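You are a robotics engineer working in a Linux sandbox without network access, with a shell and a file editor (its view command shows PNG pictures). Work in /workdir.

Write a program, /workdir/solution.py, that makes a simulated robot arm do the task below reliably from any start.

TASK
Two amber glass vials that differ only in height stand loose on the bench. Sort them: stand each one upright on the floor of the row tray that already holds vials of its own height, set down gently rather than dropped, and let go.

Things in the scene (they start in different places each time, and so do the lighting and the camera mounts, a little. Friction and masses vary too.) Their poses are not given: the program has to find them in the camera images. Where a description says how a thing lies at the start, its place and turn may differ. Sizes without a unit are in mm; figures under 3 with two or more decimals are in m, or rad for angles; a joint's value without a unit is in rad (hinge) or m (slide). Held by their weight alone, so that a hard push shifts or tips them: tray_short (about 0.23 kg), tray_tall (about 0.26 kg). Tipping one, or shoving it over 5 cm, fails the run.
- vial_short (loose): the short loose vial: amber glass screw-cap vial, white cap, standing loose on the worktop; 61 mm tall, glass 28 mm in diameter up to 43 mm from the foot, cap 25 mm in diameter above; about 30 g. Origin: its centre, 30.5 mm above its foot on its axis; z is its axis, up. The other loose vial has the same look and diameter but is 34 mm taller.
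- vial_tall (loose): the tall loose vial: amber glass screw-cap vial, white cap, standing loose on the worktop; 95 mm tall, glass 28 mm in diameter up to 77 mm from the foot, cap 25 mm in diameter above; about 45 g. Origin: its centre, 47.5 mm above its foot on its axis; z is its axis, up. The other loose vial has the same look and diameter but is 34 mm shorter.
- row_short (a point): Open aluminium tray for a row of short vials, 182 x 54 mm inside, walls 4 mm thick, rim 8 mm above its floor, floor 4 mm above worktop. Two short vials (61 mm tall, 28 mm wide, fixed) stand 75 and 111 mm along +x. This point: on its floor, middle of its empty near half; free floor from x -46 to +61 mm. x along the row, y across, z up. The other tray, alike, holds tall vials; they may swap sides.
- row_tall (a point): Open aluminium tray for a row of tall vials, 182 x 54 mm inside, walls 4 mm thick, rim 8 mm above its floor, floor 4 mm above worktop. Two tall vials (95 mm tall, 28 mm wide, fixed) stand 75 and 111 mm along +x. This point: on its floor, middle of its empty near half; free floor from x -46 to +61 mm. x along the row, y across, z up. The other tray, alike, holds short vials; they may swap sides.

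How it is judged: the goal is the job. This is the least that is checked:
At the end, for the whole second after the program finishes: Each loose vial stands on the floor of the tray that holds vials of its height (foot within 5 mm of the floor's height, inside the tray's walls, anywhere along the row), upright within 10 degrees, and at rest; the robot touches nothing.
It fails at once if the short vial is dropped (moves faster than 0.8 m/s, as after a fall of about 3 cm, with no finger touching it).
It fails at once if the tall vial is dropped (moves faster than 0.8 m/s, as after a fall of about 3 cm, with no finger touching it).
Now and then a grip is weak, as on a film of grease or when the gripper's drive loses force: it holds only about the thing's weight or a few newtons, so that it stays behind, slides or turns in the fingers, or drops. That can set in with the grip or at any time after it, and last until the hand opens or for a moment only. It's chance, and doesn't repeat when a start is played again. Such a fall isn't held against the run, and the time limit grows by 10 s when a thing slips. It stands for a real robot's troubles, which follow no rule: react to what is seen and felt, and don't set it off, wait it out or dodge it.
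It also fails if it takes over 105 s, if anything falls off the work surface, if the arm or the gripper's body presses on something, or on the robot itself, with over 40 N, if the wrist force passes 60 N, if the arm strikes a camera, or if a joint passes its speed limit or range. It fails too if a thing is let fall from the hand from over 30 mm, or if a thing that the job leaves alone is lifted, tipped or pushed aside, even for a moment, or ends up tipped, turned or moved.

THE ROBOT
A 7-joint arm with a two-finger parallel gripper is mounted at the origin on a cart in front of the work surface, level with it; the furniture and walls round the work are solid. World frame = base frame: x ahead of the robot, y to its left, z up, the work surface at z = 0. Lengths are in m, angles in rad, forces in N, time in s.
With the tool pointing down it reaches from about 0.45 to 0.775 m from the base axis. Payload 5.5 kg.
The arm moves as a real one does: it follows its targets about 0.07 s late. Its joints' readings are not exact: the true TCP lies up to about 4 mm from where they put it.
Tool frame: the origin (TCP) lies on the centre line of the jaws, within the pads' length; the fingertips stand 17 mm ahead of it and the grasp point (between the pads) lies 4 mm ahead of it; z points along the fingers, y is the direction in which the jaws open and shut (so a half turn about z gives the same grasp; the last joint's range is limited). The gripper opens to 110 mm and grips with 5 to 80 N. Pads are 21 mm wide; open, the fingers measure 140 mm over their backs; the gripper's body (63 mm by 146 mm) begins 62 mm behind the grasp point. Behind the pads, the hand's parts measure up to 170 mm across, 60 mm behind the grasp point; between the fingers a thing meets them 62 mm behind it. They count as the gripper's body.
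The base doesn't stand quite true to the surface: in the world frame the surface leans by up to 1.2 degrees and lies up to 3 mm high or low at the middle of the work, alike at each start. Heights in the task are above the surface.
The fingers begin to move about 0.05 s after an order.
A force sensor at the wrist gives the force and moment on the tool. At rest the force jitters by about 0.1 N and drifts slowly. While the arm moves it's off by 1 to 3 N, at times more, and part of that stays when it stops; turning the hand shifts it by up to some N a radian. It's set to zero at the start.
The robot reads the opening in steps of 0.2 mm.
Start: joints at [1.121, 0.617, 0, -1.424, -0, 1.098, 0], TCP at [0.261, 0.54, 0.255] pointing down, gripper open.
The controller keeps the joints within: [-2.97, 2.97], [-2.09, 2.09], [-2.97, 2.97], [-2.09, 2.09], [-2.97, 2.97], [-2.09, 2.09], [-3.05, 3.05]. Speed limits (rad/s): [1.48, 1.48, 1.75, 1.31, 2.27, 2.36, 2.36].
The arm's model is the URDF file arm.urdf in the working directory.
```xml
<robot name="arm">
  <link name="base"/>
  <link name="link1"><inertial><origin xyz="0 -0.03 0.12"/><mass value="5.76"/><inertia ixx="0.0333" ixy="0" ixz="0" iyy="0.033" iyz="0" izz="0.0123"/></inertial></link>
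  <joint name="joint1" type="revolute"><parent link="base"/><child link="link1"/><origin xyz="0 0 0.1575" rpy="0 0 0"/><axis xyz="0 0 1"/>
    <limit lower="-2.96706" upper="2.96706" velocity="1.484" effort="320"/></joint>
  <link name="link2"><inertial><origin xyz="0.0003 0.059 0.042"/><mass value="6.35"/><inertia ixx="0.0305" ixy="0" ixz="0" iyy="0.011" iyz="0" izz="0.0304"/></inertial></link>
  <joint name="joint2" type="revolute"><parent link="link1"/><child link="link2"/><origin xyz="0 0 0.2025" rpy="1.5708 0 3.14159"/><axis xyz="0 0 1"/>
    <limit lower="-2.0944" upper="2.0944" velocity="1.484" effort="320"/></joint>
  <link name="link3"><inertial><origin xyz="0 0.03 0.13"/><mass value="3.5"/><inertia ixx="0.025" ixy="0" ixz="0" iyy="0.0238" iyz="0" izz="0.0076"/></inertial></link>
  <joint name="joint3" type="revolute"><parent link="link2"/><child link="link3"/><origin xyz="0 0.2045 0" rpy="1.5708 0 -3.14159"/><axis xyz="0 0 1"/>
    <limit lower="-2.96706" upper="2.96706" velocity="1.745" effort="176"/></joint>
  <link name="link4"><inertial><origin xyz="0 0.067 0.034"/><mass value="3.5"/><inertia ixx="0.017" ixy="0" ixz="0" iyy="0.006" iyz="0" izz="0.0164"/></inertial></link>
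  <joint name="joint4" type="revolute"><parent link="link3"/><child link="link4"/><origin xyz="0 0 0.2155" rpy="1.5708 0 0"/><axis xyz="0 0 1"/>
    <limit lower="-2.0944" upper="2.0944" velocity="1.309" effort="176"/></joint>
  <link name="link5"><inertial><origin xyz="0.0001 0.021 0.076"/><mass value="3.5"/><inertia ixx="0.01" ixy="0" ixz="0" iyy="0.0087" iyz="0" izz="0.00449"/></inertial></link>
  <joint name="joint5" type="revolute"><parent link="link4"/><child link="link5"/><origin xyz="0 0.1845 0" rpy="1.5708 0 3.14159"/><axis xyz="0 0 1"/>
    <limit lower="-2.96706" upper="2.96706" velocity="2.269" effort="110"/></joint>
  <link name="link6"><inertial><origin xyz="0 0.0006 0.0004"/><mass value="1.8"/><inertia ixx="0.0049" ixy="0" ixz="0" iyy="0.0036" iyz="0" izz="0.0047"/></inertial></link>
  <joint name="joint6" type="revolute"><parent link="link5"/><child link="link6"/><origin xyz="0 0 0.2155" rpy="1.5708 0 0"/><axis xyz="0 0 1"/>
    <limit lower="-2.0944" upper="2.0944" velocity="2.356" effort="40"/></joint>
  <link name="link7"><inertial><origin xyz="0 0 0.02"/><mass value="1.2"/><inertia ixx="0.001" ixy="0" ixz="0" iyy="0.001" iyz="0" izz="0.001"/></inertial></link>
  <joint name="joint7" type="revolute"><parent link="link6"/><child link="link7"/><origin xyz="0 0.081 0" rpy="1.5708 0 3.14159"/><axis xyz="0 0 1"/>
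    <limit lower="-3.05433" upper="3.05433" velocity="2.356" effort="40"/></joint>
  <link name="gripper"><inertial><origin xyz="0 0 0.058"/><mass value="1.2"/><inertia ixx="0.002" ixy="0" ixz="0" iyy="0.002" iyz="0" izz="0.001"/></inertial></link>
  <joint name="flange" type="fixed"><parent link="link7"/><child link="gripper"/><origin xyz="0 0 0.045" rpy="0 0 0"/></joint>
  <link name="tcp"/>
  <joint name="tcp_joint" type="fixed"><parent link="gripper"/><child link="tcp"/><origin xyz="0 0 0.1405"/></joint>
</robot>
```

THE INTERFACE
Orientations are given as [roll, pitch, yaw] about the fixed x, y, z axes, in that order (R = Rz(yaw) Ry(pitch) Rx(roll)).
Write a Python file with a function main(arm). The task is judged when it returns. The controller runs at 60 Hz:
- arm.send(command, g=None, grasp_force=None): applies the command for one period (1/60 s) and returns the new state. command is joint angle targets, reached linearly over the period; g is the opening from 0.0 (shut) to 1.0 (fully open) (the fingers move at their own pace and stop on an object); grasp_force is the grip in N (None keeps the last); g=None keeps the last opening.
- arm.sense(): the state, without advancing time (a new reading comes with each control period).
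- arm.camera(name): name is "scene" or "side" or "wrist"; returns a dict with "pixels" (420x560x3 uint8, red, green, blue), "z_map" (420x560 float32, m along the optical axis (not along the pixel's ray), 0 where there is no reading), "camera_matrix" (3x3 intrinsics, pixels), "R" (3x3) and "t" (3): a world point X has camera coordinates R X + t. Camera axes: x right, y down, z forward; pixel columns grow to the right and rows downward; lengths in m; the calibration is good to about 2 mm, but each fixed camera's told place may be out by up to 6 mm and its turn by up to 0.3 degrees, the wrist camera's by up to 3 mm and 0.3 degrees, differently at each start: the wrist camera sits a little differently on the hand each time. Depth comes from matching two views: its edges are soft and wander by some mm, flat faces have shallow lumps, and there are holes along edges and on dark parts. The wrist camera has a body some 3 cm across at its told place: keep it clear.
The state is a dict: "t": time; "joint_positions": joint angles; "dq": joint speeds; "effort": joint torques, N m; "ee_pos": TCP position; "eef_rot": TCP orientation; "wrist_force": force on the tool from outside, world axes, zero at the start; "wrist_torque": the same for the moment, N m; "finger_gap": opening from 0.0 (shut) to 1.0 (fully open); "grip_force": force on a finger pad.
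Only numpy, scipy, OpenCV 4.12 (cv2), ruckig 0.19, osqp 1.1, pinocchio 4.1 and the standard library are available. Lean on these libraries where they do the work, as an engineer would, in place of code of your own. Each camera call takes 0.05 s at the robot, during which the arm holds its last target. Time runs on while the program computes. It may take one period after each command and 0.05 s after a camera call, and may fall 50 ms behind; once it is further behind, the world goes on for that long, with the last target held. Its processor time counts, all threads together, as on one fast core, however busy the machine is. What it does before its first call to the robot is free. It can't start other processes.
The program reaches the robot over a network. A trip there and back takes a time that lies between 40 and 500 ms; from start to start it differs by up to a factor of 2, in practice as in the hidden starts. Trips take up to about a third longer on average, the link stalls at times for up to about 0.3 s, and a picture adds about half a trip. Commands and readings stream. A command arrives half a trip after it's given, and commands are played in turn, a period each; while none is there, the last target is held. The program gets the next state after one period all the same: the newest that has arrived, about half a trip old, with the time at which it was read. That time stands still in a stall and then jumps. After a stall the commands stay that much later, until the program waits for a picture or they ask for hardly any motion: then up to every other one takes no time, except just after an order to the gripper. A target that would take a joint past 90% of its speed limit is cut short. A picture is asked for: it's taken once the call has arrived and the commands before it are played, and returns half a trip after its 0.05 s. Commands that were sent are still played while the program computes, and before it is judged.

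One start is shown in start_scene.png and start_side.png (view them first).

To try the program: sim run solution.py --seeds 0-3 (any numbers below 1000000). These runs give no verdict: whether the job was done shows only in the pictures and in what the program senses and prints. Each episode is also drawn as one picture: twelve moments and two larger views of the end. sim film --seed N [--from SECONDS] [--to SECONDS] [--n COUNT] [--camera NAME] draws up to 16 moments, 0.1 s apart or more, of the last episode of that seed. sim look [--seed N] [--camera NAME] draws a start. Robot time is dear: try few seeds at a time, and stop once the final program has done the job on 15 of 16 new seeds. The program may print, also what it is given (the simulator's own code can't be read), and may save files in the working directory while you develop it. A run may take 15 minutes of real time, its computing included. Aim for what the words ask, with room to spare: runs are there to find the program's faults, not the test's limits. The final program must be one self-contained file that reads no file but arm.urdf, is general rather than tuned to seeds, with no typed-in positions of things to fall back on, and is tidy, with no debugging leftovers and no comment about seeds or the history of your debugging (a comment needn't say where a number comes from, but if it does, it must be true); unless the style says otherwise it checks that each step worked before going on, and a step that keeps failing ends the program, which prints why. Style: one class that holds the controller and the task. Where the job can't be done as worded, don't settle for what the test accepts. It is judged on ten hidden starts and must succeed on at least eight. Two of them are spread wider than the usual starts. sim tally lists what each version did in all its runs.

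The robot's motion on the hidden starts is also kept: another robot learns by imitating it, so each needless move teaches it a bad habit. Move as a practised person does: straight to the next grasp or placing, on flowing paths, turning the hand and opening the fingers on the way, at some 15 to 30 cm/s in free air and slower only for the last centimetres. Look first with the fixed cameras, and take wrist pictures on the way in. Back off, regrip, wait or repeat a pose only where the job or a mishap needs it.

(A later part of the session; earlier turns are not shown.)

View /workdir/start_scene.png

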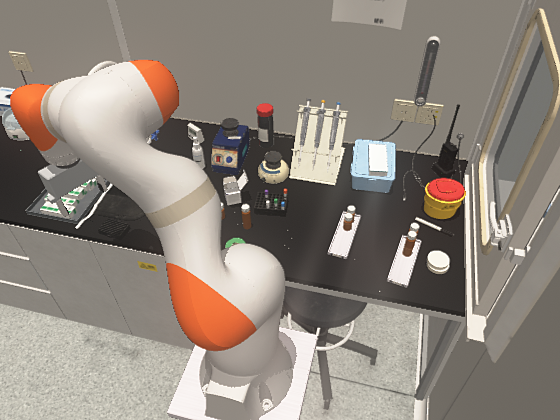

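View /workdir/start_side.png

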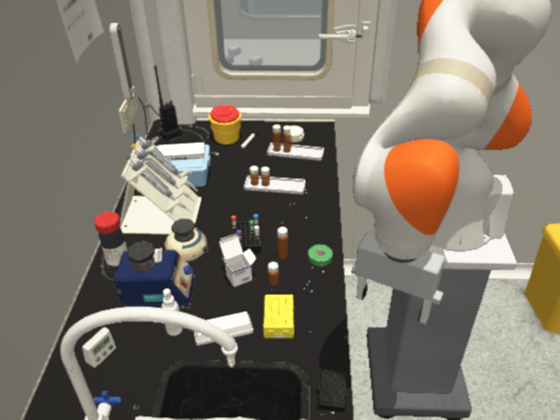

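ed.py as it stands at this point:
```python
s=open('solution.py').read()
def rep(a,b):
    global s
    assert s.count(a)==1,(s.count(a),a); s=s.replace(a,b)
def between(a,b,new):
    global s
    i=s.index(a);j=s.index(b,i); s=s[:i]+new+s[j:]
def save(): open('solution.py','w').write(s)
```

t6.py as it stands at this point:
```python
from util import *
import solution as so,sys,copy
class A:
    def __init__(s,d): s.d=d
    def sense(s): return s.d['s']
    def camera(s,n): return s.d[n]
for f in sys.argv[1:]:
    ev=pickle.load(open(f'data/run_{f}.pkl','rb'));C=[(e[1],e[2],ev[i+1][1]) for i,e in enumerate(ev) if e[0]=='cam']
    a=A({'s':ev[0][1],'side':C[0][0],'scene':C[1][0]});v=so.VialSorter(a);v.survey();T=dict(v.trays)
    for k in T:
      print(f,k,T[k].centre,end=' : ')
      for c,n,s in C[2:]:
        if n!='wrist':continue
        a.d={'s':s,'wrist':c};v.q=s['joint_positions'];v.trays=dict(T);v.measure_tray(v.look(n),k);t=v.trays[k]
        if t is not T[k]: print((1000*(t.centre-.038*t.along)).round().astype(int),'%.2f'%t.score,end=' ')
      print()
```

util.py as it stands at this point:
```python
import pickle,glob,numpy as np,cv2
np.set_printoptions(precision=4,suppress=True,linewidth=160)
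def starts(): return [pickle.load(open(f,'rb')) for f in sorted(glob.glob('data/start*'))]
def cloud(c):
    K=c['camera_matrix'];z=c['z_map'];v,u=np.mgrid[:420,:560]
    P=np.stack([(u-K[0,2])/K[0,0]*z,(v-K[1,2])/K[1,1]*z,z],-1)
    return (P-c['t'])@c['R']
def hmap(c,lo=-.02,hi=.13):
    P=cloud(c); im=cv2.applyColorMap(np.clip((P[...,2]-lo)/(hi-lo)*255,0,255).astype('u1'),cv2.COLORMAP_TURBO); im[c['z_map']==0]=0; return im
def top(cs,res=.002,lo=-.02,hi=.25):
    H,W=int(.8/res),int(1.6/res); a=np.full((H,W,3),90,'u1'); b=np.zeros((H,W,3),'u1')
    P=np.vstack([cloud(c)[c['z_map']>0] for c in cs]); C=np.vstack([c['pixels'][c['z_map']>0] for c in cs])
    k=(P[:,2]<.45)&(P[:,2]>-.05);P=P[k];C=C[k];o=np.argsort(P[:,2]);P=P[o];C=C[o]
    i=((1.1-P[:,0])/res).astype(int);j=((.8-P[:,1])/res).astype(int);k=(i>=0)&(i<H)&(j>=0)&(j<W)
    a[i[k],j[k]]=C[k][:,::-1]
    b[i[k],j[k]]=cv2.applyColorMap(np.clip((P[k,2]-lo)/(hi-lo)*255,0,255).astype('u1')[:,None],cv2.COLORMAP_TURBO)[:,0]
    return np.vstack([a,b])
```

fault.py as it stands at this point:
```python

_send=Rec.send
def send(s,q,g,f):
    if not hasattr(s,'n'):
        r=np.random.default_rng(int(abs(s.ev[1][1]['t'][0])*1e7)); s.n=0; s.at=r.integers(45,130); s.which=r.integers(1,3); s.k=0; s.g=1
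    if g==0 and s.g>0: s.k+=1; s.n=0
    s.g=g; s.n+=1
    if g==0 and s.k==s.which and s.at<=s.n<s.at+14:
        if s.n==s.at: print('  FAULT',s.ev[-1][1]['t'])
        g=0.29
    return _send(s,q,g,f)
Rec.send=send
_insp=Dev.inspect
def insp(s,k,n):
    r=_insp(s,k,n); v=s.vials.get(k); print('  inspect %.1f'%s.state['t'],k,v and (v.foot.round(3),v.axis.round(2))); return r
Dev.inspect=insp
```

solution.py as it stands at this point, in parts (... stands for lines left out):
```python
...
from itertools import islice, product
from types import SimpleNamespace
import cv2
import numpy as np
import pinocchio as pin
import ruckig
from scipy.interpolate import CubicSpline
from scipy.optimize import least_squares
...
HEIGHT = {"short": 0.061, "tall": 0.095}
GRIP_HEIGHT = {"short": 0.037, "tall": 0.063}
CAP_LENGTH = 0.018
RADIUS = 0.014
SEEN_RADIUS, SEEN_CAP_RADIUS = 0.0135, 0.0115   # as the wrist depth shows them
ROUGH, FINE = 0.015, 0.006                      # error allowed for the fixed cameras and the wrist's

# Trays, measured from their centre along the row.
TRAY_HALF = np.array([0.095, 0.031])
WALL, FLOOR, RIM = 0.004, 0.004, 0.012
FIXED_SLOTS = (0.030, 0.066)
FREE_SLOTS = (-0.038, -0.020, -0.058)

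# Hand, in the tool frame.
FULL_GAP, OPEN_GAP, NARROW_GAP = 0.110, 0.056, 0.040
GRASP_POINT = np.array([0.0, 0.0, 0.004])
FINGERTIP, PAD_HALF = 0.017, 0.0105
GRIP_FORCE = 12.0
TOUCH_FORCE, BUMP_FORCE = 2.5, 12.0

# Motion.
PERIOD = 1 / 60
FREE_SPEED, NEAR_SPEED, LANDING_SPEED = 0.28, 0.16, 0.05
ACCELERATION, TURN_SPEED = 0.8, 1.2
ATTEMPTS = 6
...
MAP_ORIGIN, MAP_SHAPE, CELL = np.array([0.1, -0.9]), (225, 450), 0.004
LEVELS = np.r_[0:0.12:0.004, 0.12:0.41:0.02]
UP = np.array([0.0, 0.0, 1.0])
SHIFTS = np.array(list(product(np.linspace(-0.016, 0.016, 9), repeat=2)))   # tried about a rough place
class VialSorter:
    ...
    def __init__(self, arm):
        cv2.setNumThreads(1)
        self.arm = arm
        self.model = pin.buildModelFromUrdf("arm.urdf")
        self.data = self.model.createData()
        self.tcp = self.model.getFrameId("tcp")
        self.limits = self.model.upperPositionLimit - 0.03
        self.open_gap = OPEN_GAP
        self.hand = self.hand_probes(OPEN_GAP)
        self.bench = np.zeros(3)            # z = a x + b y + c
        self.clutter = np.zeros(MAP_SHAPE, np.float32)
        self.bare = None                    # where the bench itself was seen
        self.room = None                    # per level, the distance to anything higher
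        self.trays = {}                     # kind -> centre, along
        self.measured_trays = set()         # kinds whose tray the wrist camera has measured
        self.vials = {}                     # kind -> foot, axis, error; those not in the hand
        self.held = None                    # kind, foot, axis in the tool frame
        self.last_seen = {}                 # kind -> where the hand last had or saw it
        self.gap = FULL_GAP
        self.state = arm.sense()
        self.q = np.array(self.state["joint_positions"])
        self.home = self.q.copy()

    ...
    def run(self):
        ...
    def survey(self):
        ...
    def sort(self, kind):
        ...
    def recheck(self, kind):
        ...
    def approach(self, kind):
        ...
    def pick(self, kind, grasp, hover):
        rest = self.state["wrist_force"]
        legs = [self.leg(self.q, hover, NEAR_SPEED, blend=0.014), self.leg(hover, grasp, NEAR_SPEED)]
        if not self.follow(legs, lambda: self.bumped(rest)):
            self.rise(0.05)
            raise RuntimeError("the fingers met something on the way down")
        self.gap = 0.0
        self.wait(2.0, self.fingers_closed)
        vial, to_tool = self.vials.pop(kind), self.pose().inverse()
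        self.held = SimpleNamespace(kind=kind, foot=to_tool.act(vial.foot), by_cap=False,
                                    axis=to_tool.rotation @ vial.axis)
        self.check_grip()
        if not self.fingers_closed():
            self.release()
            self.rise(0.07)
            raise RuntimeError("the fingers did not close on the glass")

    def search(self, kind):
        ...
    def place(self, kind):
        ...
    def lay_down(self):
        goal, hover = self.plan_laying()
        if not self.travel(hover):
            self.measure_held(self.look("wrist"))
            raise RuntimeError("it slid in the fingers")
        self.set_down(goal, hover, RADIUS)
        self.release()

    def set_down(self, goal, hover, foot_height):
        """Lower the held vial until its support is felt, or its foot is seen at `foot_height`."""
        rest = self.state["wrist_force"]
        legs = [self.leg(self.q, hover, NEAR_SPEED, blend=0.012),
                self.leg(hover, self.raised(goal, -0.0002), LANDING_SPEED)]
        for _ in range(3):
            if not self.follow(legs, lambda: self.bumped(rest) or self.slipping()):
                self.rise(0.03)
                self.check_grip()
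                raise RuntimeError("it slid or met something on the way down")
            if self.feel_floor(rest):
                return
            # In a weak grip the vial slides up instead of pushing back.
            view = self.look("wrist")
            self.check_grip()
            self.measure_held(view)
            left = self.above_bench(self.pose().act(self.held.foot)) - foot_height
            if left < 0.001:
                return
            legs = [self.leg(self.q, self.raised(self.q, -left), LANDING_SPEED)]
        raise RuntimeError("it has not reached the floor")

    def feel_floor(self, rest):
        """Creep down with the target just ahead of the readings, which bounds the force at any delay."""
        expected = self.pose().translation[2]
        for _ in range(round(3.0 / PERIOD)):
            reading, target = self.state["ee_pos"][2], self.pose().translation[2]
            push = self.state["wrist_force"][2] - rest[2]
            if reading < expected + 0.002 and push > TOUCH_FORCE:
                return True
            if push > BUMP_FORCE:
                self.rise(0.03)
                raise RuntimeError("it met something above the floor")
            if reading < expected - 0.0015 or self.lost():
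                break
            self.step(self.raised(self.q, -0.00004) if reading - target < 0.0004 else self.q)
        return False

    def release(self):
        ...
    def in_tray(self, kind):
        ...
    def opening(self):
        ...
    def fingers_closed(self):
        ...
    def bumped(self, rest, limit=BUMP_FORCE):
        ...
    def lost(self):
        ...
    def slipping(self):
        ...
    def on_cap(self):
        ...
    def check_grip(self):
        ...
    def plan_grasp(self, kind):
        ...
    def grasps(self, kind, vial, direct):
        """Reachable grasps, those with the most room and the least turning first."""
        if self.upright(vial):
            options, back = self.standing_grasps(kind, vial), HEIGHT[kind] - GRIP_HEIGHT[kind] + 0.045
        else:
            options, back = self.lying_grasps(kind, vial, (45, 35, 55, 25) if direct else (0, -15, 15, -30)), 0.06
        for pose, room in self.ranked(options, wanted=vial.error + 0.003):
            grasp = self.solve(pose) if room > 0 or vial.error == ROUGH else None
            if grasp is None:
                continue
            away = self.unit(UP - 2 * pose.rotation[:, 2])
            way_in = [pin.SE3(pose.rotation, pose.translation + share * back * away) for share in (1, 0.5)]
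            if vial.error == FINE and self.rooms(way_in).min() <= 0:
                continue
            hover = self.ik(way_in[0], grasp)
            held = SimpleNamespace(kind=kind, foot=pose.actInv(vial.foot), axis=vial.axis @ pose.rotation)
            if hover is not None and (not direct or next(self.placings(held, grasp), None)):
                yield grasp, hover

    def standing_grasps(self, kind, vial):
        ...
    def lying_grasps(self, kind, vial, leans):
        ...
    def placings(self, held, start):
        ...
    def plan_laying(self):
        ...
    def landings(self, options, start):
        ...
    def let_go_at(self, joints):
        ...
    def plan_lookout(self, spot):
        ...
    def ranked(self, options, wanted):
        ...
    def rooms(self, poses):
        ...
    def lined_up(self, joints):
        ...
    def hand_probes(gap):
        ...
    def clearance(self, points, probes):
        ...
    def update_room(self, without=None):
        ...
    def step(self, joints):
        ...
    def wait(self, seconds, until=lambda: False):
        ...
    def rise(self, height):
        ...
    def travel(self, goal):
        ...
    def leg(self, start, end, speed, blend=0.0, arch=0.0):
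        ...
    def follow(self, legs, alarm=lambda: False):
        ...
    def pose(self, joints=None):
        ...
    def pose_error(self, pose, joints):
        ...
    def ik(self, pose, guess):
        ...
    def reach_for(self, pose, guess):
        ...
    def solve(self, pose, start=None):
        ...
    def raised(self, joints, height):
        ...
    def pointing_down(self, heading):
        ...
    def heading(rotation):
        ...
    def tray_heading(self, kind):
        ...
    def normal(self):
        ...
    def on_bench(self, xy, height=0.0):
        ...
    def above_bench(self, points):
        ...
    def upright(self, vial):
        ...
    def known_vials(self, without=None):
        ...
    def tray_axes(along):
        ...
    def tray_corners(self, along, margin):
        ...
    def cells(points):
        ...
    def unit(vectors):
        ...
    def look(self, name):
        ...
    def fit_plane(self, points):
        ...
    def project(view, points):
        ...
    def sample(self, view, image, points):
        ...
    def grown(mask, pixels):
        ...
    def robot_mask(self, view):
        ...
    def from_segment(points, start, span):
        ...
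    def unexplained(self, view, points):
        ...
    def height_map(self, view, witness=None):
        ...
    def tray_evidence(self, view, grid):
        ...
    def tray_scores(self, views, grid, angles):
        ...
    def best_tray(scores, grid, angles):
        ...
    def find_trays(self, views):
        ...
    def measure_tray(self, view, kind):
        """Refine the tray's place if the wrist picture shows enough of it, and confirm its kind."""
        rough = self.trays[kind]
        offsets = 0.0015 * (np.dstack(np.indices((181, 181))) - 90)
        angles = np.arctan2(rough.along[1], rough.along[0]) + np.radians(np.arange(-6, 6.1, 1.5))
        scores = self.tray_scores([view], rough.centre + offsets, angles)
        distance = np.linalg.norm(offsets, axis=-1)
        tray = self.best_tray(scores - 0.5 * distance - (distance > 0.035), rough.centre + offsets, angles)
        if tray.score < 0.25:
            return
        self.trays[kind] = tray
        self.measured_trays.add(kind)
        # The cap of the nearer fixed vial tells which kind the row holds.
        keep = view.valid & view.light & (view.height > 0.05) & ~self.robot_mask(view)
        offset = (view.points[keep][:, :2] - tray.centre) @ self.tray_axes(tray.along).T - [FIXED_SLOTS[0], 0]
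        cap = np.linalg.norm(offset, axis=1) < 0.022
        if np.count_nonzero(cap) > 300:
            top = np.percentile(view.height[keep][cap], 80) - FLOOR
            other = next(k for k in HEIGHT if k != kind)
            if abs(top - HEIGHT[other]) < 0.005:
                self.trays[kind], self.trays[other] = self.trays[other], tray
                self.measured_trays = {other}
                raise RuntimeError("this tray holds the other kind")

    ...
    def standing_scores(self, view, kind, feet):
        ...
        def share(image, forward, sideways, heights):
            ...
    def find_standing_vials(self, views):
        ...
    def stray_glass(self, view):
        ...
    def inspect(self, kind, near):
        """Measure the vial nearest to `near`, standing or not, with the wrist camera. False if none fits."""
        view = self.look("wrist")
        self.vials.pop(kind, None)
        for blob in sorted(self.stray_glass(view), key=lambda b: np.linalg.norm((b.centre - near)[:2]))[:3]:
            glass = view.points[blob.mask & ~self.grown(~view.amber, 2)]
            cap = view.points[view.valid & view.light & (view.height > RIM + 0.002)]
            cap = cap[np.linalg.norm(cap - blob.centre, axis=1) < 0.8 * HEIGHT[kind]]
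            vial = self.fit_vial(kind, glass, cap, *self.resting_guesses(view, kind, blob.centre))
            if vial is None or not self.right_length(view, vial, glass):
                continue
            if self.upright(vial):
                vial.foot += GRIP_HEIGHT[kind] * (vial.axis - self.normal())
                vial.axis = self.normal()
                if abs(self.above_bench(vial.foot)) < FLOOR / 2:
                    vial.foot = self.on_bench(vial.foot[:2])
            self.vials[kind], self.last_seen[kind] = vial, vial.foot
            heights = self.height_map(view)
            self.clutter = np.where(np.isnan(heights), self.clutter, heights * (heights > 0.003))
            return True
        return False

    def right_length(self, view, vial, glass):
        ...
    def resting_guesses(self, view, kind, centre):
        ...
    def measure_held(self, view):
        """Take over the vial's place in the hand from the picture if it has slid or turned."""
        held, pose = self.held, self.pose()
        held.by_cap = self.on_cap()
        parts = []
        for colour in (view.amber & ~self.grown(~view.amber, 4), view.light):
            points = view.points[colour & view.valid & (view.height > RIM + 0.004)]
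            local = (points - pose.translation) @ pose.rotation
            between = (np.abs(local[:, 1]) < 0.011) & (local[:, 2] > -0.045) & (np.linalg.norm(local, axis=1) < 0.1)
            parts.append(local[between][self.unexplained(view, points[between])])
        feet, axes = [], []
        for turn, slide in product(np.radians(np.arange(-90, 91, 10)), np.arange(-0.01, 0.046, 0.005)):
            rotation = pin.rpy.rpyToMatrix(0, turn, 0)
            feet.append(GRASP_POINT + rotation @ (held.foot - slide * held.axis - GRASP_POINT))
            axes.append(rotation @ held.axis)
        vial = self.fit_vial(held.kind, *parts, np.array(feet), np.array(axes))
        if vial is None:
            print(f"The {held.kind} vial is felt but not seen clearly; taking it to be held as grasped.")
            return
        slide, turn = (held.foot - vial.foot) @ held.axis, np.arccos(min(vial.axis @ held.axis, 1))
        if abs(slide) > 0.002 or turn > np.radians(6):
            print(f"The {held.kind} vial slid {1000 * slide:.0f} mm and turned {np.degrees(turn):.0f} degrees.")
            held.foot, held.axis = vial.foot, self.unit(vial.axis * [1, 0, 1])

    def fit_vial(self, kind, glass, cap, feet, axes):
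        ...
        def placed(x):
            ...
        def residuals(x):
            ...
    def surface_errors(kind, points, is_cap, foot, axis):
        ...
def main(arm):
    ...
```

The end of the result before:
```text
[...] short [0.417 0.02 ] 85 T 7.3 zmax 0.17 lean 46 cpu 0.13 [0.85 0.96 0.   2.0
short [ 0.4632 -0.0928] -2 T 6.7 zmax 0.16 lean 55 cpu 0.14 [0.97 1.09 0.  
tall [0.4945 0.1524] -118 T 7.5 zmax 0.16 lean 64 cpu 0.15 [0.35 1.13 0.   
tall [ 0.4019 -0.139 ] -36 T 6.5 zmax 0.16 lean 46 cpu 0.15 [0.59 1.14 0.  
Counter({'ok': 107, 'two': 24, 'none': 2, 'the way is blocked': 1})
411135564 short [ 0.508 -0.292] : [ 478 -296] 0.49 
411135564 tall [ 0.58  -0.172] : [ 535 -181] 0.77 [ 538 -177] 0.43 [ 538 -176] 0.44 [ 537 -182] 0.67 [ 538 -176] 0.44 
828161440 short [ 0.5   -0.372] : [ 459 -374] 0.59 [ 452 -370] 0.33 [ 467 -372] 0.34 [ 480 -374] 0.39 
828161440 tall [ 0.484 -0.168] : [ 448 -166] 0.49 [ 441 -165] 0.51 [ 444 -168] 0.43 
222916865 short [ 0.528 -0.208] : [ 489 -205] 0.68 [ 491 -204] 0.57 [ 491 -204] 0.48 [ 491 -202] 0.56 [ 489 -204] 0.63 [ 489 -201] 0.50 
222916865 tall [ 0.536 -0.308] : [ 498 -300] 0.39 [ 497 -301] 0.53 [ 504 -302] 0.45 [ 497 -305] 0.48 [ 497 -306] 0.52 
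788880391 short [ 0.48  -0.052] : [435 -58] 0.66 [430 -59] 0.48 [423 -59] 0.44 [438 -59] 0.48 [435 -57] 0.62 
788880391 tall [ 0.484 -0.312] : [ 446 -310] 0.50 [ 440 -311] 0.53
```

```bash
cd /workdir; cat > e6.py <<'E'
from ed import *
rep('''        distance = np.linalg.norm(offsets, axis=-1)
        tray = self.best_tray(scores - 0.5 * distance - (distance > 0.035), rough.centre + offsets, angles)
''','''        # The tray's ends are often hidden, so the place along the row leans more on the rough one.
        shift = np.abs(offsets @ self.tray_axes(rough.along).T)
        scores -= shift @ [2.5, 0.5] + np.any(shift > [0.012, 0.03], axis=-1)
        tray = self.best_tray(scores, rough.centre + offsets, angles)
''')
rep('''            if self.upright(vial):
                vial.foot +=''','''            if self.upright(vial):
                if any(np.linalg.norm(vial.foot - known.foot) < 0.022 for _, known in self.known_vials()):
                    continue
                vial.foot +=''')
save()
E
python3 e6.py; python3 t6.py 828161440 788880391; sed -i 's/r.integers(45,130)/r.integers(25,150)/' fault.py
cat solution.py hook.py fault.py > devf.py; sim run devf.py --seeds 7-10
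```

```text
828161440 short [ 0.5   -0.372] : [ 461 -374] 0.59 [ 453 -370] 0.31 [ 465 -372] 0.33 [ 462 -372] 0.38 
828161440 tall [ 0.484 -0.168] : [ 447 -166] 0.49 [ 447 -166] 0.51 [ 445 -168] 0.43 
788880391 short [ 0.48  -0.052] : [435 -58] 0.64 [430 -59] 0.45 [430 -59] 0.39 [438 -59] 0.47 [436 -57] 0.61 
788880391 tall [ 0.484 -0.312] : [ 446 -310] 0.50 [ 442 -311] 0.51 
seed 7: ran (41.42 s, 1.59 s of it while the program computed)
  peaks (forces smoothed over 0.04 s; joint_speed as a share of its limit): {'wrist_N': 22.0, 'joint_speed': 0.6}
  printed:
      inspect 3.4 tall (array([0.494, 0.251, 0.004]), array([ 0.02, -0.01,  1.  ]))
      FAULT 6.4
    The tall vial, at 7.2 s: it slipped out of the fingers.
      inspect 7.8 tall (array([ 0.537, -0.087,  0.013]), array([ 0.21, -0.96,  0.19]))
      inspect 10.3 tall (array([ 0.556, -0.081,  0.013]), array([ 0.21, -0.96,  0.19]))
      inspect 10.8 tall (array([ 0.559, -0.081,  0.013]), array([ 0.21, -0.96,  0.18]))
      touch 1.0 mm, cmd -0.2 mm, 1.0 s
    The tall vial, at 15.6 s: it needs another grasp to be stood up.
      in tray [ 17.8 146.3] z 13.8 peak 24.5 N
    The tall vial, at 16.9 s: the hand met something on the way.
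      inspect 18.1 tall (array([ 0.573, -0.025,  0.015]), array([ 0.69, -0.73, -0.02]))
      touch 0.7 mm, cmd -0.2 mm, 1.0 s
      inspect 30.5 tall (array([ 0.542, -0.177,  0.002]), array([ 0.02, -0.01,  1.  ]))
      in tray [-38.5   0.9] z 4.9 peak 14.1 N
    The tall vial stands in its tray at 30.5 s.
      inspect 33.6 short (array([ 0.491, -0.072,  0.   ]), array([ 0.02, -0.01,  1.  ]))
      touch -0.5 mm, cmd -0.8 mm, 1.5 s
      inspect 39.1 short (array([ 0.47 , -0.287,  0.003]), array([ 0.02, -0.01,  1.  ]))
      in tray [-37.8   0.7] z 4.6 peak 9.4 N
    The short vial stands in its tray at 39.1 s.
    Done: both vials stand in their trays.
    data/run_822097718.pkl
seed 8: ran (29.1 s, 1.09 s of it while the program computed)
  peaks (forces smoothed over 0.04 s; joint_speed as a share of its limit): {'wrist_N': 18.0, 'joint_speed': 0.66}
  printed:
      inspect 3.8 tall (array([0.47 , 0.256, 0.006]), array([ 0.02, -0.01,  1.  ]))
      FAULT 6.1417
    The tall vial, at 7.0 s: it slipped out of the fingers.
      inspect 7.8 tall (array([0.465, 0.07 , 0.017]), array([-0.01, -1.  , -0.  ]))
      inspect 10.3 tall (array([0.468, 0.068, 0.019]), array([-0.01, -1.  , -0.01]))
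      touch 0.1 mm, cmd -0.2 mm, 1.2 s
      inspect 17.4 tall (array([ 0.423, -0.347,  0.001]), array([ 0.02, -0.01,  1.  ]))
      in tray [-36.9   0.5] z 4.3 peak 7.0 N
    The tall vial stands in its tray at 17.4 s.
      inspect 20.9 short (array([ 0.433, -0.018,  0.003]), array([ 0.02, -0.01,  1.  ]))
      touch -0.3 mm, cmd -0.7 mm, 1.6 s
      inspect 26.7 short (array([ 0.402, -0.149,  0.007]), array([ 0.02, -0.01,  1.  ]))
      in tray [-37.8   0.9] z 4.4 peak 16.4 N
    The short vial stands in its tray at 26.7 s.
    Done: both vials stand in their trays.
    data/run_870028352.pkl
seed 9: ran (30.11 s, 1.06 s of it while the program computed)
  peaks (forces smoothed over 0.04 s; joint_speed as a share of its limit): {'wrist_N': 3.91, 'joint_speed': 0.47}
  printed:
      inspect 4.0 short (array([0.593, 0.325, 0.005]), array([ 0.02, -0.01,  1.  ]))
      touch -0.2 mm, cmd -0.3 mm, 1.2 s
      inspect 11.6 short (array([ 0.462, -0.364,  0.003]), array([ 0.02, -0.01,  1.  ]))
      in tray [-40.3  -0.2] z 4.1 peak 5.6 N
    The short vial stands in its tray at 11.6 s.
      inspect 14.3 tall (array([ 0.564, -0.052,  0.001]), array([ 0.02, -0.01,  1.  ]))
      FAULT 16.225
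    The tall vial, at 17.1 s: it slipped out of the fingers.
      inspect 17.9 tall (array([ 0.563, -0.053,  0.001]), array([ 0.02, -0.01,  1.  ]))
      inspect 19.5 tall (array([ 0.564, -0.053,  0.001]), array([ 0.02, -0.01,  1.  ]))
    The tall vial slid -2 mm and turned 1 degrees.
      touch -2.1 mm, cmd -2.1 mm, 3.6 s
      inspect 27.3 tall (array([ 0.552, -0.171,  0.004]), array([ 0.02, -0.01,  1.  ]))
      in tray [-38.2  -1.1] z 3.9 peak 1.8 N
    The tall vial stands in its tray at 27.3 s.
    Done: both vials stand in their trays.
    data/run_122316677.pkl
seed 10: ran (21.82 s, 0.81 s of it while the program computed)
  peaks (forces smoothed over 0.04 s; joint_speed as a share of its limit): {'wrist_N': 23.61, 'joint_speed': 0.4}
  printed:
      inspect 3.8 short (array([0.444, 0.217, 0.003]), array([ 0.02, -0.01,  1.  ]))
      FAULT 5.2583
    The short vial slid 2 mm and turned 1 degrees.
      touch 0.7 mm, cmd -0.2 mm, 1.1 s
      inspect 10.5 short (array([ 0.489, -0.11 ,  0.003]), array([ 0.02, -0.02,  1.  ]))
      in tray [-37.5  -0.2] z 4.2 peak 25.3 N
    The short vial stands in its tray at 10.5 s.
      inspect 12.5 tall (array([ 0.444, -0.014,  0.   ]), array([ 0.02, -0.01,  1.  ]))
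      touch -0.5 mm, cmd -1.0 mm, 1.7 s
      inspect 19.4 tall (array([ 0.434, -0.352,  0.001]), array([ 0.02, -0.02,  1.  ]))
      in tray [-38.2   1.4] z 4.5 peak 3.3 N
    The tall vial stands in its tray at 19.4 s.
    Done: both vials stand in their trays.
    data/run_35822298.pkl
seed 7 drawn, picture: /workdir/pics/film_29_7.png
seed 8 drawn, picture: /workdir/pics/film_29_8.png
seed 9 drawn, picture: /workdir/pics/film_29_9.png
seed 10 drawn, picture: /workdir/pics/film_29_10.png
4 run
```

```bash
cd /workdir; python3 -c "
from util import *
ev=pickle.load(open('data/run_822097718.pkl','rb'))
print([(round(e[1]['t'],2),round(float(np.linalg.norm(e[1]['wrist_force'])),1)) for e in ev if e[0]=='send' and 15.3<e[1]['t']<16.6][::5])"
cat > e7.py <<'E'
from ed import *
rep('''        self.set_down(goal, hover, RADIUS)
        self.release()
''','''        self.set_down(goal, hover, RADIUS)
        self.release()
        self.wait(1.0, lambda: not self.fingers_closed())
''')
rep("TOUCH_FORCE, BUMP_FORCE = 2.5, 12.0","TOUCH_FORCE, MOVING_TOUCH_FORCE, BUMP_FORCE = 1.5, 5.0, 12.0")
rep('''            if reading < expected + 0.002 and push > TOUCH_FORCE:
''','''            moving = reading > expected + 0.0002
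            if reading < expected + 0.002 and push > (MOVING_TOUCH_FORCE if moving else TOUCH_FORCE):
''')
rep("reading < expected - 0.0015 or","reading < expected - 0.0015 - self.held.doubt or")
rep("reading - target < 0.0004","reading - target < 0.0003")
rep("self.raised(goal, -0.0002)","self.raised(goal, self.held.doubt - 0.0001)")
rep("axis=to_tool.rotation @ vial.axis)","axis=to_tool.rotation @ vial.axis, doubt=0 if self.upright(vial) else DOUBT)")
rep("            held.foot, held.axis = vial.foot, self.unit(vial.axis * [1, 0, 1])","            held.foot, held.axis, held.doubt = vial.foot, self.unit(vial.axis * [1, 0, 1]), DOUBT")
rep("\n\n# Trays, measured","\nDOUBT = 0.001                                   # in the foot's height, once a vial has slid or fallen\n\n# Trays, measured")
rep("# kind, foot, axis in the tool frame","# the vial in the hand; foot and axis in the tool frame")
rep("round(3.0 / PERIOD)","round(4.0 / PERIOD)")
save()
E
python3 e7.py; awk 'length>120{print FILENAME": "FNR": "length}' solution.py; sed -n 1,420p solution.py
```

View /workdir/pics/film_29_7.png

```text
[(15.31, 0.9), (15.38, 20.5), (15.45, 21.1), (15.55, 21.9), (15.69, 1.2), (15.78, 0.6), (15.86, 0.4), (15.96, 0.9), (16.03, 0.8), (16.11, 2.1), (16.21, 3.0), (16.27, 1.9), (16.35, 3.8), (16.45, 1.2), (16.53, 2.9)]
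solution.py: 387: 122
"""Stand two loose amber vials in the trays that hold vials of their own height.

The fixed cameras give the layout and a height map of the clutter. One wrist picture above each
vial and one above each tray give the last millimetres, and the force sensor finds the tray's
floor. A vial that slips is measured again in the hand, or found and picked up as it lies.
"""
from itertools import islice, product
from types import SimpleNamespace

import cv2
import numpy as np
import pinocchio as pin
import ruckig
from scipy.interpolate import CubicSpline
from scipy.optimize import least_squares

# Vials. Lengths are in m, from the foot along the axis.
HEIGHT = {"short": 0.061, "tall": 0.095}
GRIP_HEIGHT = {"short": 0.037, "tall": 0.063}
CAP_LENGTH = 0.018
RADIUS = 0.014
SEEN_RADIUS, SEEN_CAP_RADIUS = 0.0135, 0.0115   # as the wrist depth shows them
ROUGH, FINE = 0.015, 0.006                      # error allowed for the fixed cameras and the wrist's
DOUBT = 0.001                                   # in the foot's height, once a vial has slid or fallen

# Trays, measured from their centre along the row.
TRAY_HALF = np.array([0.095, 0.031])
WALL, FLOOR, RIM = 0.004, 0.004, 0.012
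FIXED_SLOTS = (0.030, 0.066)
FREE_SLOTS = (-0.038, -0.020, -0.058)

# Hand, in the tool frame.
FULL_GAP, OPEN_GAP, NARROW_GAP = 0.110, 0.056, 0.040
GRASP_POINT = np.array([0.0, 0.0, 0.004])
FINGERTIP, PAD_HALF = 0.017, 0.0105
GRIP_FORCE = 12.0
TOUCH_FORCE, MOVING_TOUCH_FORCE, BUMP_FORCE = 1.5, 5.0, 12.0

# Motion.
PERIOD = 1 / 60
FREE_SPEED, NEAR_SPEED, LANDING_SPEED = 0.28, 0.16, 0.05
ACCELERATION, TURN_SPEED = 0.8, 1.2
ATTEMPTS = 6

# Height map of the space within reach.
MAP_ORIGIN, MAP_SHAPE, CELL = np.array([0.1, -0.9]), (225, 450), 0.004
LEVELS = np.r_[0:0.12:0.004, 0.12:0.41:0.02]

UP = np.array([0.0, 0.0, 1.0])
SHIFTS = np.array(list(product(np.linspace(-0.016, 0.016, 9), repeat=2)))   # tried about a rough place


class VialSorter:
    """Perception, motion control and the sorting task. A failed step raises RuntimeError."""

    def __init__(self, arm):
        cv2.setNumThreads(1)
        self.arm = arm
        self.model = pin.buildModelFromUrdf("arm.urdf")
        self.data = self.model.createData()
        self.tcp = self.model.getFrameId("tcp")
        self.limits = self.model.upperPositionLimit - 0.03
        self.open_gap = OPEN_GAP
        self.hand = self.hand_probes(OPEN_GAP)
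        self.bench = np.zeros(3)            # z = a x + b y + c
        self.clutter = np.zeros(MAP_SHAPE, np.float32)
        self.bare = None                    # where the bench itself was seen
        self.room = None                    # per level, the distance to anything higher
        self.trays = {}                     # kind -> centre, along
        self.measured_trays = set()         # kinds whose tray the wrist camera has measured
        self.vials = {}                     # kind -> foot, axis, error; those not in the hand
        self.held = None                    # the vial in the hand; foot and axis in the tool frame
        self.last_seen = {}                 # kind -> where the hand last had or saw it
        self.gap = FULL_GAP
        self.state = arm.sense()
        self.q = np.array(self.state["joint_positions"])
        self.home = self.q.copy()

    # ------------------------------------------------------------------ task

    def run(self):
        try:
            self.survey()
            here = self.pose().translation
            distance = {k: np.linalg.norm(v.foot - here) for k, v in self.vials.items()}
            first, second = sorted(HEIGHT, key=lambda k: distance.get(k, np.inf))
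            self.sort(first)
            mishaps = self.sort(second)
            self.rise(0.08)
            if mishaps:
                self.recheck(first)
            print("Done: both vials stand in their trays.")
        except RuntimeError as reason:
            print(f"Stopped: {reason}")

    def survey(self):
        """Find the bench, the trays, the loose vials and the clutter with the fixed cameras."""
        for _ in range(3):
            views = [self.look("side"), self.look("scene")]
            self.bench = np.mean([view.plane for view in views], axis=0)
            self.trays = self.find_trays(views)
            self.vials = self.find_standing_vials(views) if self.trays else {}
            if self.vials:
                heights = np.fmax(self.height_map(*views), self.height_map(*views[::-1]))
                self.clutter = np.where(heights > 0.015, heights, 0).astype(np.float32)
                self.bare = heights <= 0.015
                return
        raise RuntimeError("no loose vial in sight" if self.trays else "the trays are not in sight")

    def sort(self, kind):
        """Get the vial into its tray. Returns how many attempts failed before that."""
        for attempt in range(ATTEMPTS):
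            try:
                if self.held is None:
                    plan = self.approach(kind)
                    if plan is not None:
                        self.pick(kind, *plan)
                if self.held is not None:
                    self.place(kind)
                print(f"The {kind} vial stands in its tray at {self.state['t']:.1f} s.")
                return attempt
            except RuntimeError as reason:
                print(f"The {kind} vial, at {self.state['t']:.1f} s: {reason}.")
        raise RuntimeError(f"the {kind} vial is not sorted after {ATTEMPTS} attempts")

    def recheck(self, kind):
        """Sort a placed vial again if a mishap with the other one has knocked it over."""
        foot = self.vials[kind].foot
        feet = self.on_bench(foot[:2] + SHIFTS, FLOOR)
        if not any(self.standing_scores(self.look(name), kind, feet).max() > 0.5 for name in ("side", "scene")):
            self.travel(self.plan_lookout(foot))
            if not (self.inspect(kind, foot) and self.in_tray(kind)):
                self.sort(kind)
                self.rise(0.08)

    def approach(self, kind):
        """Bring the open hand over the vial and measure it.

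        Returns the joints at and above the grasp, or None if the vial already stands in its tray.
        """
        self.gap = self.open_gap
        if kind not in self.vials:
            self.search(kind)
        measured = False
        for _ in range(6):
            if self.in_tray(kind):
                return None
            self.update_room(without=kind)
            before = self.vials[kind]
            grasp, hover = self.plan_grasp(kind) or (None, self.plan_lookout(before.foot))
            self.gap = self.open_gap
            if measured and self.lined_up(hover):
                if grasp is None:
                    raise RuntimeError("there is no room or reach to grasp it")
                return grasp, hover
            if not self.lined_up(hover):
                self.travel(hover)
            if not self.inspect(kind, before.foot):
                raise RuntimeError("it is not where it was seen")
            moved = np.linalg.norm(self.vials[kind].foot - before.foot)
            measured = self.upright(self.vials[kind]) or moved < 0.006
        raise RuntimeError("it does not keep still")

    def pick(self, kind, grasp, hover):
        rest = self.state["wrist_force"]
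        legs = [self.leg(self.q, hover, NEAR_SPEED, blend=0.014), self.leg(hover, grasp, NEAR_SPEED)]
        if not self.follow(legs, lambda: self.bumped(rest)):
            self.rise(0.05)
            raise RuntimeError("the fingers met something on the way down")
        self.gap = 0.0
        self.wait(2.0, self.fingers_closed)
        vial, to_tool = self.vials.pop(kind), self.pose().inverse()
        self.held = SimpleNamespace(kind=kind, foot=to_tool.act(vial.foot), by_cap=False,
                                    axis=to_tool.rotation @ vial.axis, doubt=0 if self.upright(vial) else DOUBT)
        self.check_grip()
        if not self.fingers_closed():
            self.release()
            self.rise(0.07)
            raise RuntimeError("the fingers did not close on the glass")

    def search(self, kind):
        """Find a vial whose place is not known: under the hand, or else with the fixed cameras."""
        last = self.last_seen.get(kind)
        self.wait(0.2)      # the fingers open out of the camera's way
        if last is not None and self.inspect(kind, last):
            return
        for retreat in (False, True):
            if retreat:
                self.travel(self.home)
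            blobs = [blob for name in ("side", "scene") for blob in self.stray_glass(self.look(name))]
            spots = [blob.centre for blob in sorted(blobs, key=lambda b: -b.area)[:2]]
            if last is not None and not retreat:
                spots.append(last)
            for spot in spots:
                self.travel(self.plan_lookout(spot))
                if self.inspect(kind, spot):
                    return
        raise RuntimeError("no camera shows it")

    def place(self, kind):
        measured = False
        for _ in range(5):
            goal, hover = next(self.placings(self.held, self.q), (None, None))
            if goal is None:
                self.lay_down()
                raise RuntimeError("it needs another grasp to be stood up")
            if measured and self.lined_up(hover):
                break
            arrived = self.travel(hover)
            view = self.look("wrist")
            self.check_grip()
            self.measure_held(view)
            self.measure_tray(view, kind)
            measured = arrived and kind in self.measured_trays
            if arrived and not measured:    # a leaning hand can hide the tray
                self.travel(self.plan_lookout(self.trays[kind].centre))
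                self.measure_tray(self.look("wrist"), kind)
        else:
            raise RuntimeError("the hand does not line up with the tray")
        self.set_down(goal, hover, FLOOR)
        self.release()
        if not (self.inspect(kind, self.vials[kind].foot) and self.in_tray(kind)):
            self.rise(0.08)
            if not (self.inspect(kind, self.last_seen[kind]) and self.in_tray(kind)):
                raise RuntimeError("it does not stand in the tray after the release")

    def lay_down(self):
        goal, hover = self.plan_laying()
        if not self.travel(hover):
            self.measure_held(self.look("wrist"))
            raise RuntimeError("it slid in the fingers")
        self.set_down(goal, hover, RADIUS)
        self.release()
        self.wait(1.0, lambda: not self.fingers_closed())

    def set_down(self, goal, hover, foot_height):
        """Lower the held vial until its support is felt, or its foot is seen at `foot_height`."""
        rest = self.state["wrist_force"]
        legs = [self.leg(self.q, hover, NEAR_SPEED, blend=0.012),
                self.leg(hover, self.raised(goal, self.held.doubt - 0.0001), LANDING_SPEED)]
        for _ in range(3):
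            if not self.follow(legs, lambda: self.bumped(rest) or self.slipping()):
                self.rise(0.03)
                self.check_grip()
                raise RuntimeError("it slid or met something on the way down")
            if self.feel_floor(rest):
                return
            # In a weak grip the vial slides up instead of pushing back.
            view = self.look("wrist")
            self.check_grip()
            self.measure_held(view)
            left = self.above_bench(self.pose().act(self.held.foot)) - foot_height
            if left < 0.001:
                return
            legs = [self.leg(self.q, self.raised(self.q, -left), LANDING_SPEED)]
        raise RuntimeError("it has not reached the floor")

    def feel_floor(self, rest):
        """Creep down with the target just ahead of the readings, which bounds the force at any delay."""
        expected = self.pose().translation[2]
        for _ in range(round(4.0 / PERIOD)):
            reading, target = self.state["ee_pos"][2], self.pose().translation[2]
            push = self.state["wrist_force"][2] - rest[2]
            moving = reading > expected + 0.0002
            if reading < expected + 0.002 and push > (MOVING_TOUCH_FORCE if moving else TOUCH_FORCE):
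                return True
            if push > BUMP_FORCE:
                self.rise(0.03)
                raise RuntimeError("it met something above the floor")
            if reading < expected - 0.0015 - self.held.doubt or self.lost():
                break
            self.step(self.raised(self.q, -0.00004) if reading - target < 0.0003 else self.q)
        return False

    def release(self):
        self.vials[self.held.kind] = self.let_go_at(self.q)
        self.held, self.gap = None, self.open_gap
        self.wait(0.2)

    def in_tray(self, kind):
        vial, tray = self.vials[kind], self.trays[kind]
        offset = self.tray_axes(tray.along) @ (vial.foot[:2] - tray.centre)
        return (self.upright(vial) and self.above_bench(vial.foot) < FLOOR + 0.004
                and np.all(np.abs(offset) < TRAY_HALF - RADIUS))

    # ------------------------------------------------------------------ touch

    def opening(self):
        return self.state["finger_gap"] * FULL_GAP

    def fingers_closed(self):
        return self.opening() < 2 * RADIUS + 0.001

    def bumped(self, rest, limit=BUMP_FORCE):
        return np.linalg.norm(self.state["wrist_force"] - rest) > limit

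    def lost(self):
        return self.held is not None and self.opening() < 0.018

    def slipping(self):
        """Whether the fingers have closed further since the held vial was last measured."""
        return self.lost() or (self.held is not None and self.on_cap() and not self.held.by_cap)

    def on_cap(self):
        return self.opening() < 2 * RADIUS - 0.002

    def check_grip(self):
        if self.lost():
            self.held = None
            raise RuntimeError("it slipped out of the fingers")

    # ------------------------------------------------------------------ planning

    def plan_grasp(self, kind):
        """Joints at and above a grasp, by preference one that can stand the vial in its tray; or None."""
        for direct, gap in product((True, False), (OPEN_GAP, NARROW_GAP)):
            self.open_gap, self.hand = gap, self.hand_probes(gap)
            plan = next(self.grasps(kind, self.vials[kind], direct), None)
            if plan is not None:
                return plan
        return None

    def grasps(self, kind, vial, direct):
        """Reachable grasps, those with the most room and the least turning first."""
        if self.upright(vial):
            options, back = self.standing_grasps(kind, vial), HEIGHT[kind] - GRIP_HEIGHT[kind] + 0.045
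        else:
            options, back = self.lying_grasps(kind, vial, (45, 35, 55, 25) if direct else (0, -15, 15, -30)), 0.06
        for pose, room in self.ranked(options, wanted=vial.error + 0.003):
            grasp = self.solve(pose) if room > 0 or vial.error == ROUGH else None
            if grasp is None:
                continue
            away = self.unit(UP - 2 * pose.rotation[:, 2])
            way_in = [pin.SE3(pose.rotation, pose.translation + share * back * away) for share in (1, 0.5)]
            if vial.error == FINE and self.rooms(way_in).min() <= 0:
                continue
            hover = self.ik(way_in[0], grasp)
            held = SimpleNamespace(kind=kind, foot=pose.actInv(vial.foot), axis=vial.axis @ pose.rotation)
            if hover is not None and (not direct or next(self.placings(held, grasp), None)):
                yield grasp, hover

    def standing_grasps(self, kind, vial):
        here = self.pose()
        point = vial.foot + GRIP_HEIGHT[kind] * vial.axis
        heading = self.heading(here.rotation)
        if np.linalg.norm((point - here.translation)[:2]) > 0.04:
            heading = self.tray_heading(kind)
        for turn, lean in product(np.radians(np.arange(-90, 91, 15)), (0.0, -0.35, 0.35)):
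            rotation = self.pointing_down(heading + turn) @ pin.rpy.rpyToMatrix(0, lean, 0)
            yield abs(turn) + 6 * abs(lean), pin.SE3(rotation, point - rotation @ GRASP_POINT)

    def lying_grasps(self, kind, vial, leans):
        """The hand leans toward the cap by `leans` degrees, and the other way once the vial stands."""
        here, leans = self.pose(), np.radians(leans)
        across = self.unit(np.cross(UP, vial.axis))
        level = np.cross(across, UP)
        middle = (HEIGHT[kind] / 2 + GRIP_HEIGHT[kind]) / 2 - 0.004
        places = np.r_[middle, 0.008:HEIGHT[kind] - CAP_LENGTH - 0.004:0.01]
        for lean, side, depth, along in product(leans, (1, -1), (0.009, 0.004), places):
            z = -np.cos(lean) * UP - np.sin(lean) * level
            rotation = np.column_stack([np.cross(side * across, z), side * across, z])
            # The pads' lowest corner reaches `depth` below the vial's axis.
            corner = FINGERTIP * np.cos(lean) + PAD_HALF * np.sin(lean)
            position = vial.foot + along * vial.axis + (corner - depth) * UP
            turn = np.linalg.norm(pin.log3(here.rotation.T @ rotation))
            cost = abs(lean - leans[0]) + 0.3 * turn - 200 * depth + 60 * abs(along - middle)
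            yield cost, pin.SE3(rotation, position)

    def placings(self, held, start):
        """Joints that stand the vial in its tray and that hold it above there, best first."""
        tray, here = self.trays[held.kind], self.pose(start)
        lean = np.arctan2(-held.axis[0], -held.axis[2])
        heading, row = self.heading(here.rotation), self.tray_heading(held.kind)
        options = []
        for slot, turn in product(FREE_SLOTS, np.radians(np.arange(-180, 180, 15))):
            rotation = self.pointing_down(heading + turn) @ pin.rpy.rpyToMatrix(0, -lean, 0)
            foot = self.on_bench(tray.centre + slot * tray.along, FLOOR)
            askew = np.arccos(np.cos(heading + turn - row))     # the camera should see along the row
            cost = 0.3 * abs(turn) + 0.5 * max(askew - 0.6, 0) + 20 * abs(slot - FREE_SLOTS[0])
            options.append((cost, pin.SE3(rotation, foot - rotation @ held.foot)))
        return self.landings(options, start)

    def plan_laying(self):
        """Joints at and above a bare spot, to lay the held vial down so that a new grasp can right it."""
        held, here = self.held, self.pose()
        lean = np.arctan2(held.axis[2] * np.copysign(1, held.axis[0]), abs(held.axis[0]))
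        space = np.minimum(self.room[0], CELL * cv2.distanceTransform(np.uint8(self.grown(self.bare, 3)), cv2.DIST_L2, 3))
        options = []
        for cell, turn in product(6 * np.argwhere(space[::6, ::6] > 0.06), np.radians(np.arange(-180, 180, 30))):
            spot = self.on_bench(MAP_ORIGIN + CELL * cell, RADIUS)
            rotation = self.pointing_down(self.heading(here.rotation) + turn) @ pin.rpy.rpyToMatrix(0, lean, 0)
            if 0.45 < np.linalg.norm(spot) < 0.65 and spot @ rotation @ held.axis > 0:
                cost = 0.3 * abs(turn) + 3 * np.linalg.norm(spot - here.translation) - 10 * space[tuple(cell)]
                middle = held.foot + HEIGHT[held.kind] / 2 * held.axis
                options.append((cost, pin.SE3(rotation, spot - rotation @ middle)))
        for goal, hover in islice(self.landings(options, self.q), 60 if options else 0):
            if next(self.grasps(held.kind, self.let_go_at(goal), direct=True), None):
                return goal, hover
        raise RuntimeError("there is no room or reach to stand it in the tray")

    def landings(self, options, start):
        for pose, room in self.ranked(options, wanted=0.012):
            goal = self.solve(pose, start) if room > 0 else None
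            if goal is not None:
                hover = self.ik(pin.SE3(pose.rotation, pose.translation + 0.022 * UP), goal)
                if hover is not None:
                    yield goal, hover

    def let_go_at(self, joints):
        pose = self.pose(joints)
        return SimpleNamespace(foot=pose.act(self.held.foot), axis=pose.rotation @ self.held.axis, error=FINE)

    def plan_lookout(self, spot):
        distance = np.linalg.norm(spot[:2])
        position = self.on_bench(spot[:2] * np.clip(distance - 0.02, 0.45, 0.74) / distance, 0.16)
        joints = self.solve(pin.SE3(self.pointing_down(np.arctan2(spot[1], spot[0])), position))
        if joints is None:
            raise RuntimeError("it is out of reach")
        return joints
```

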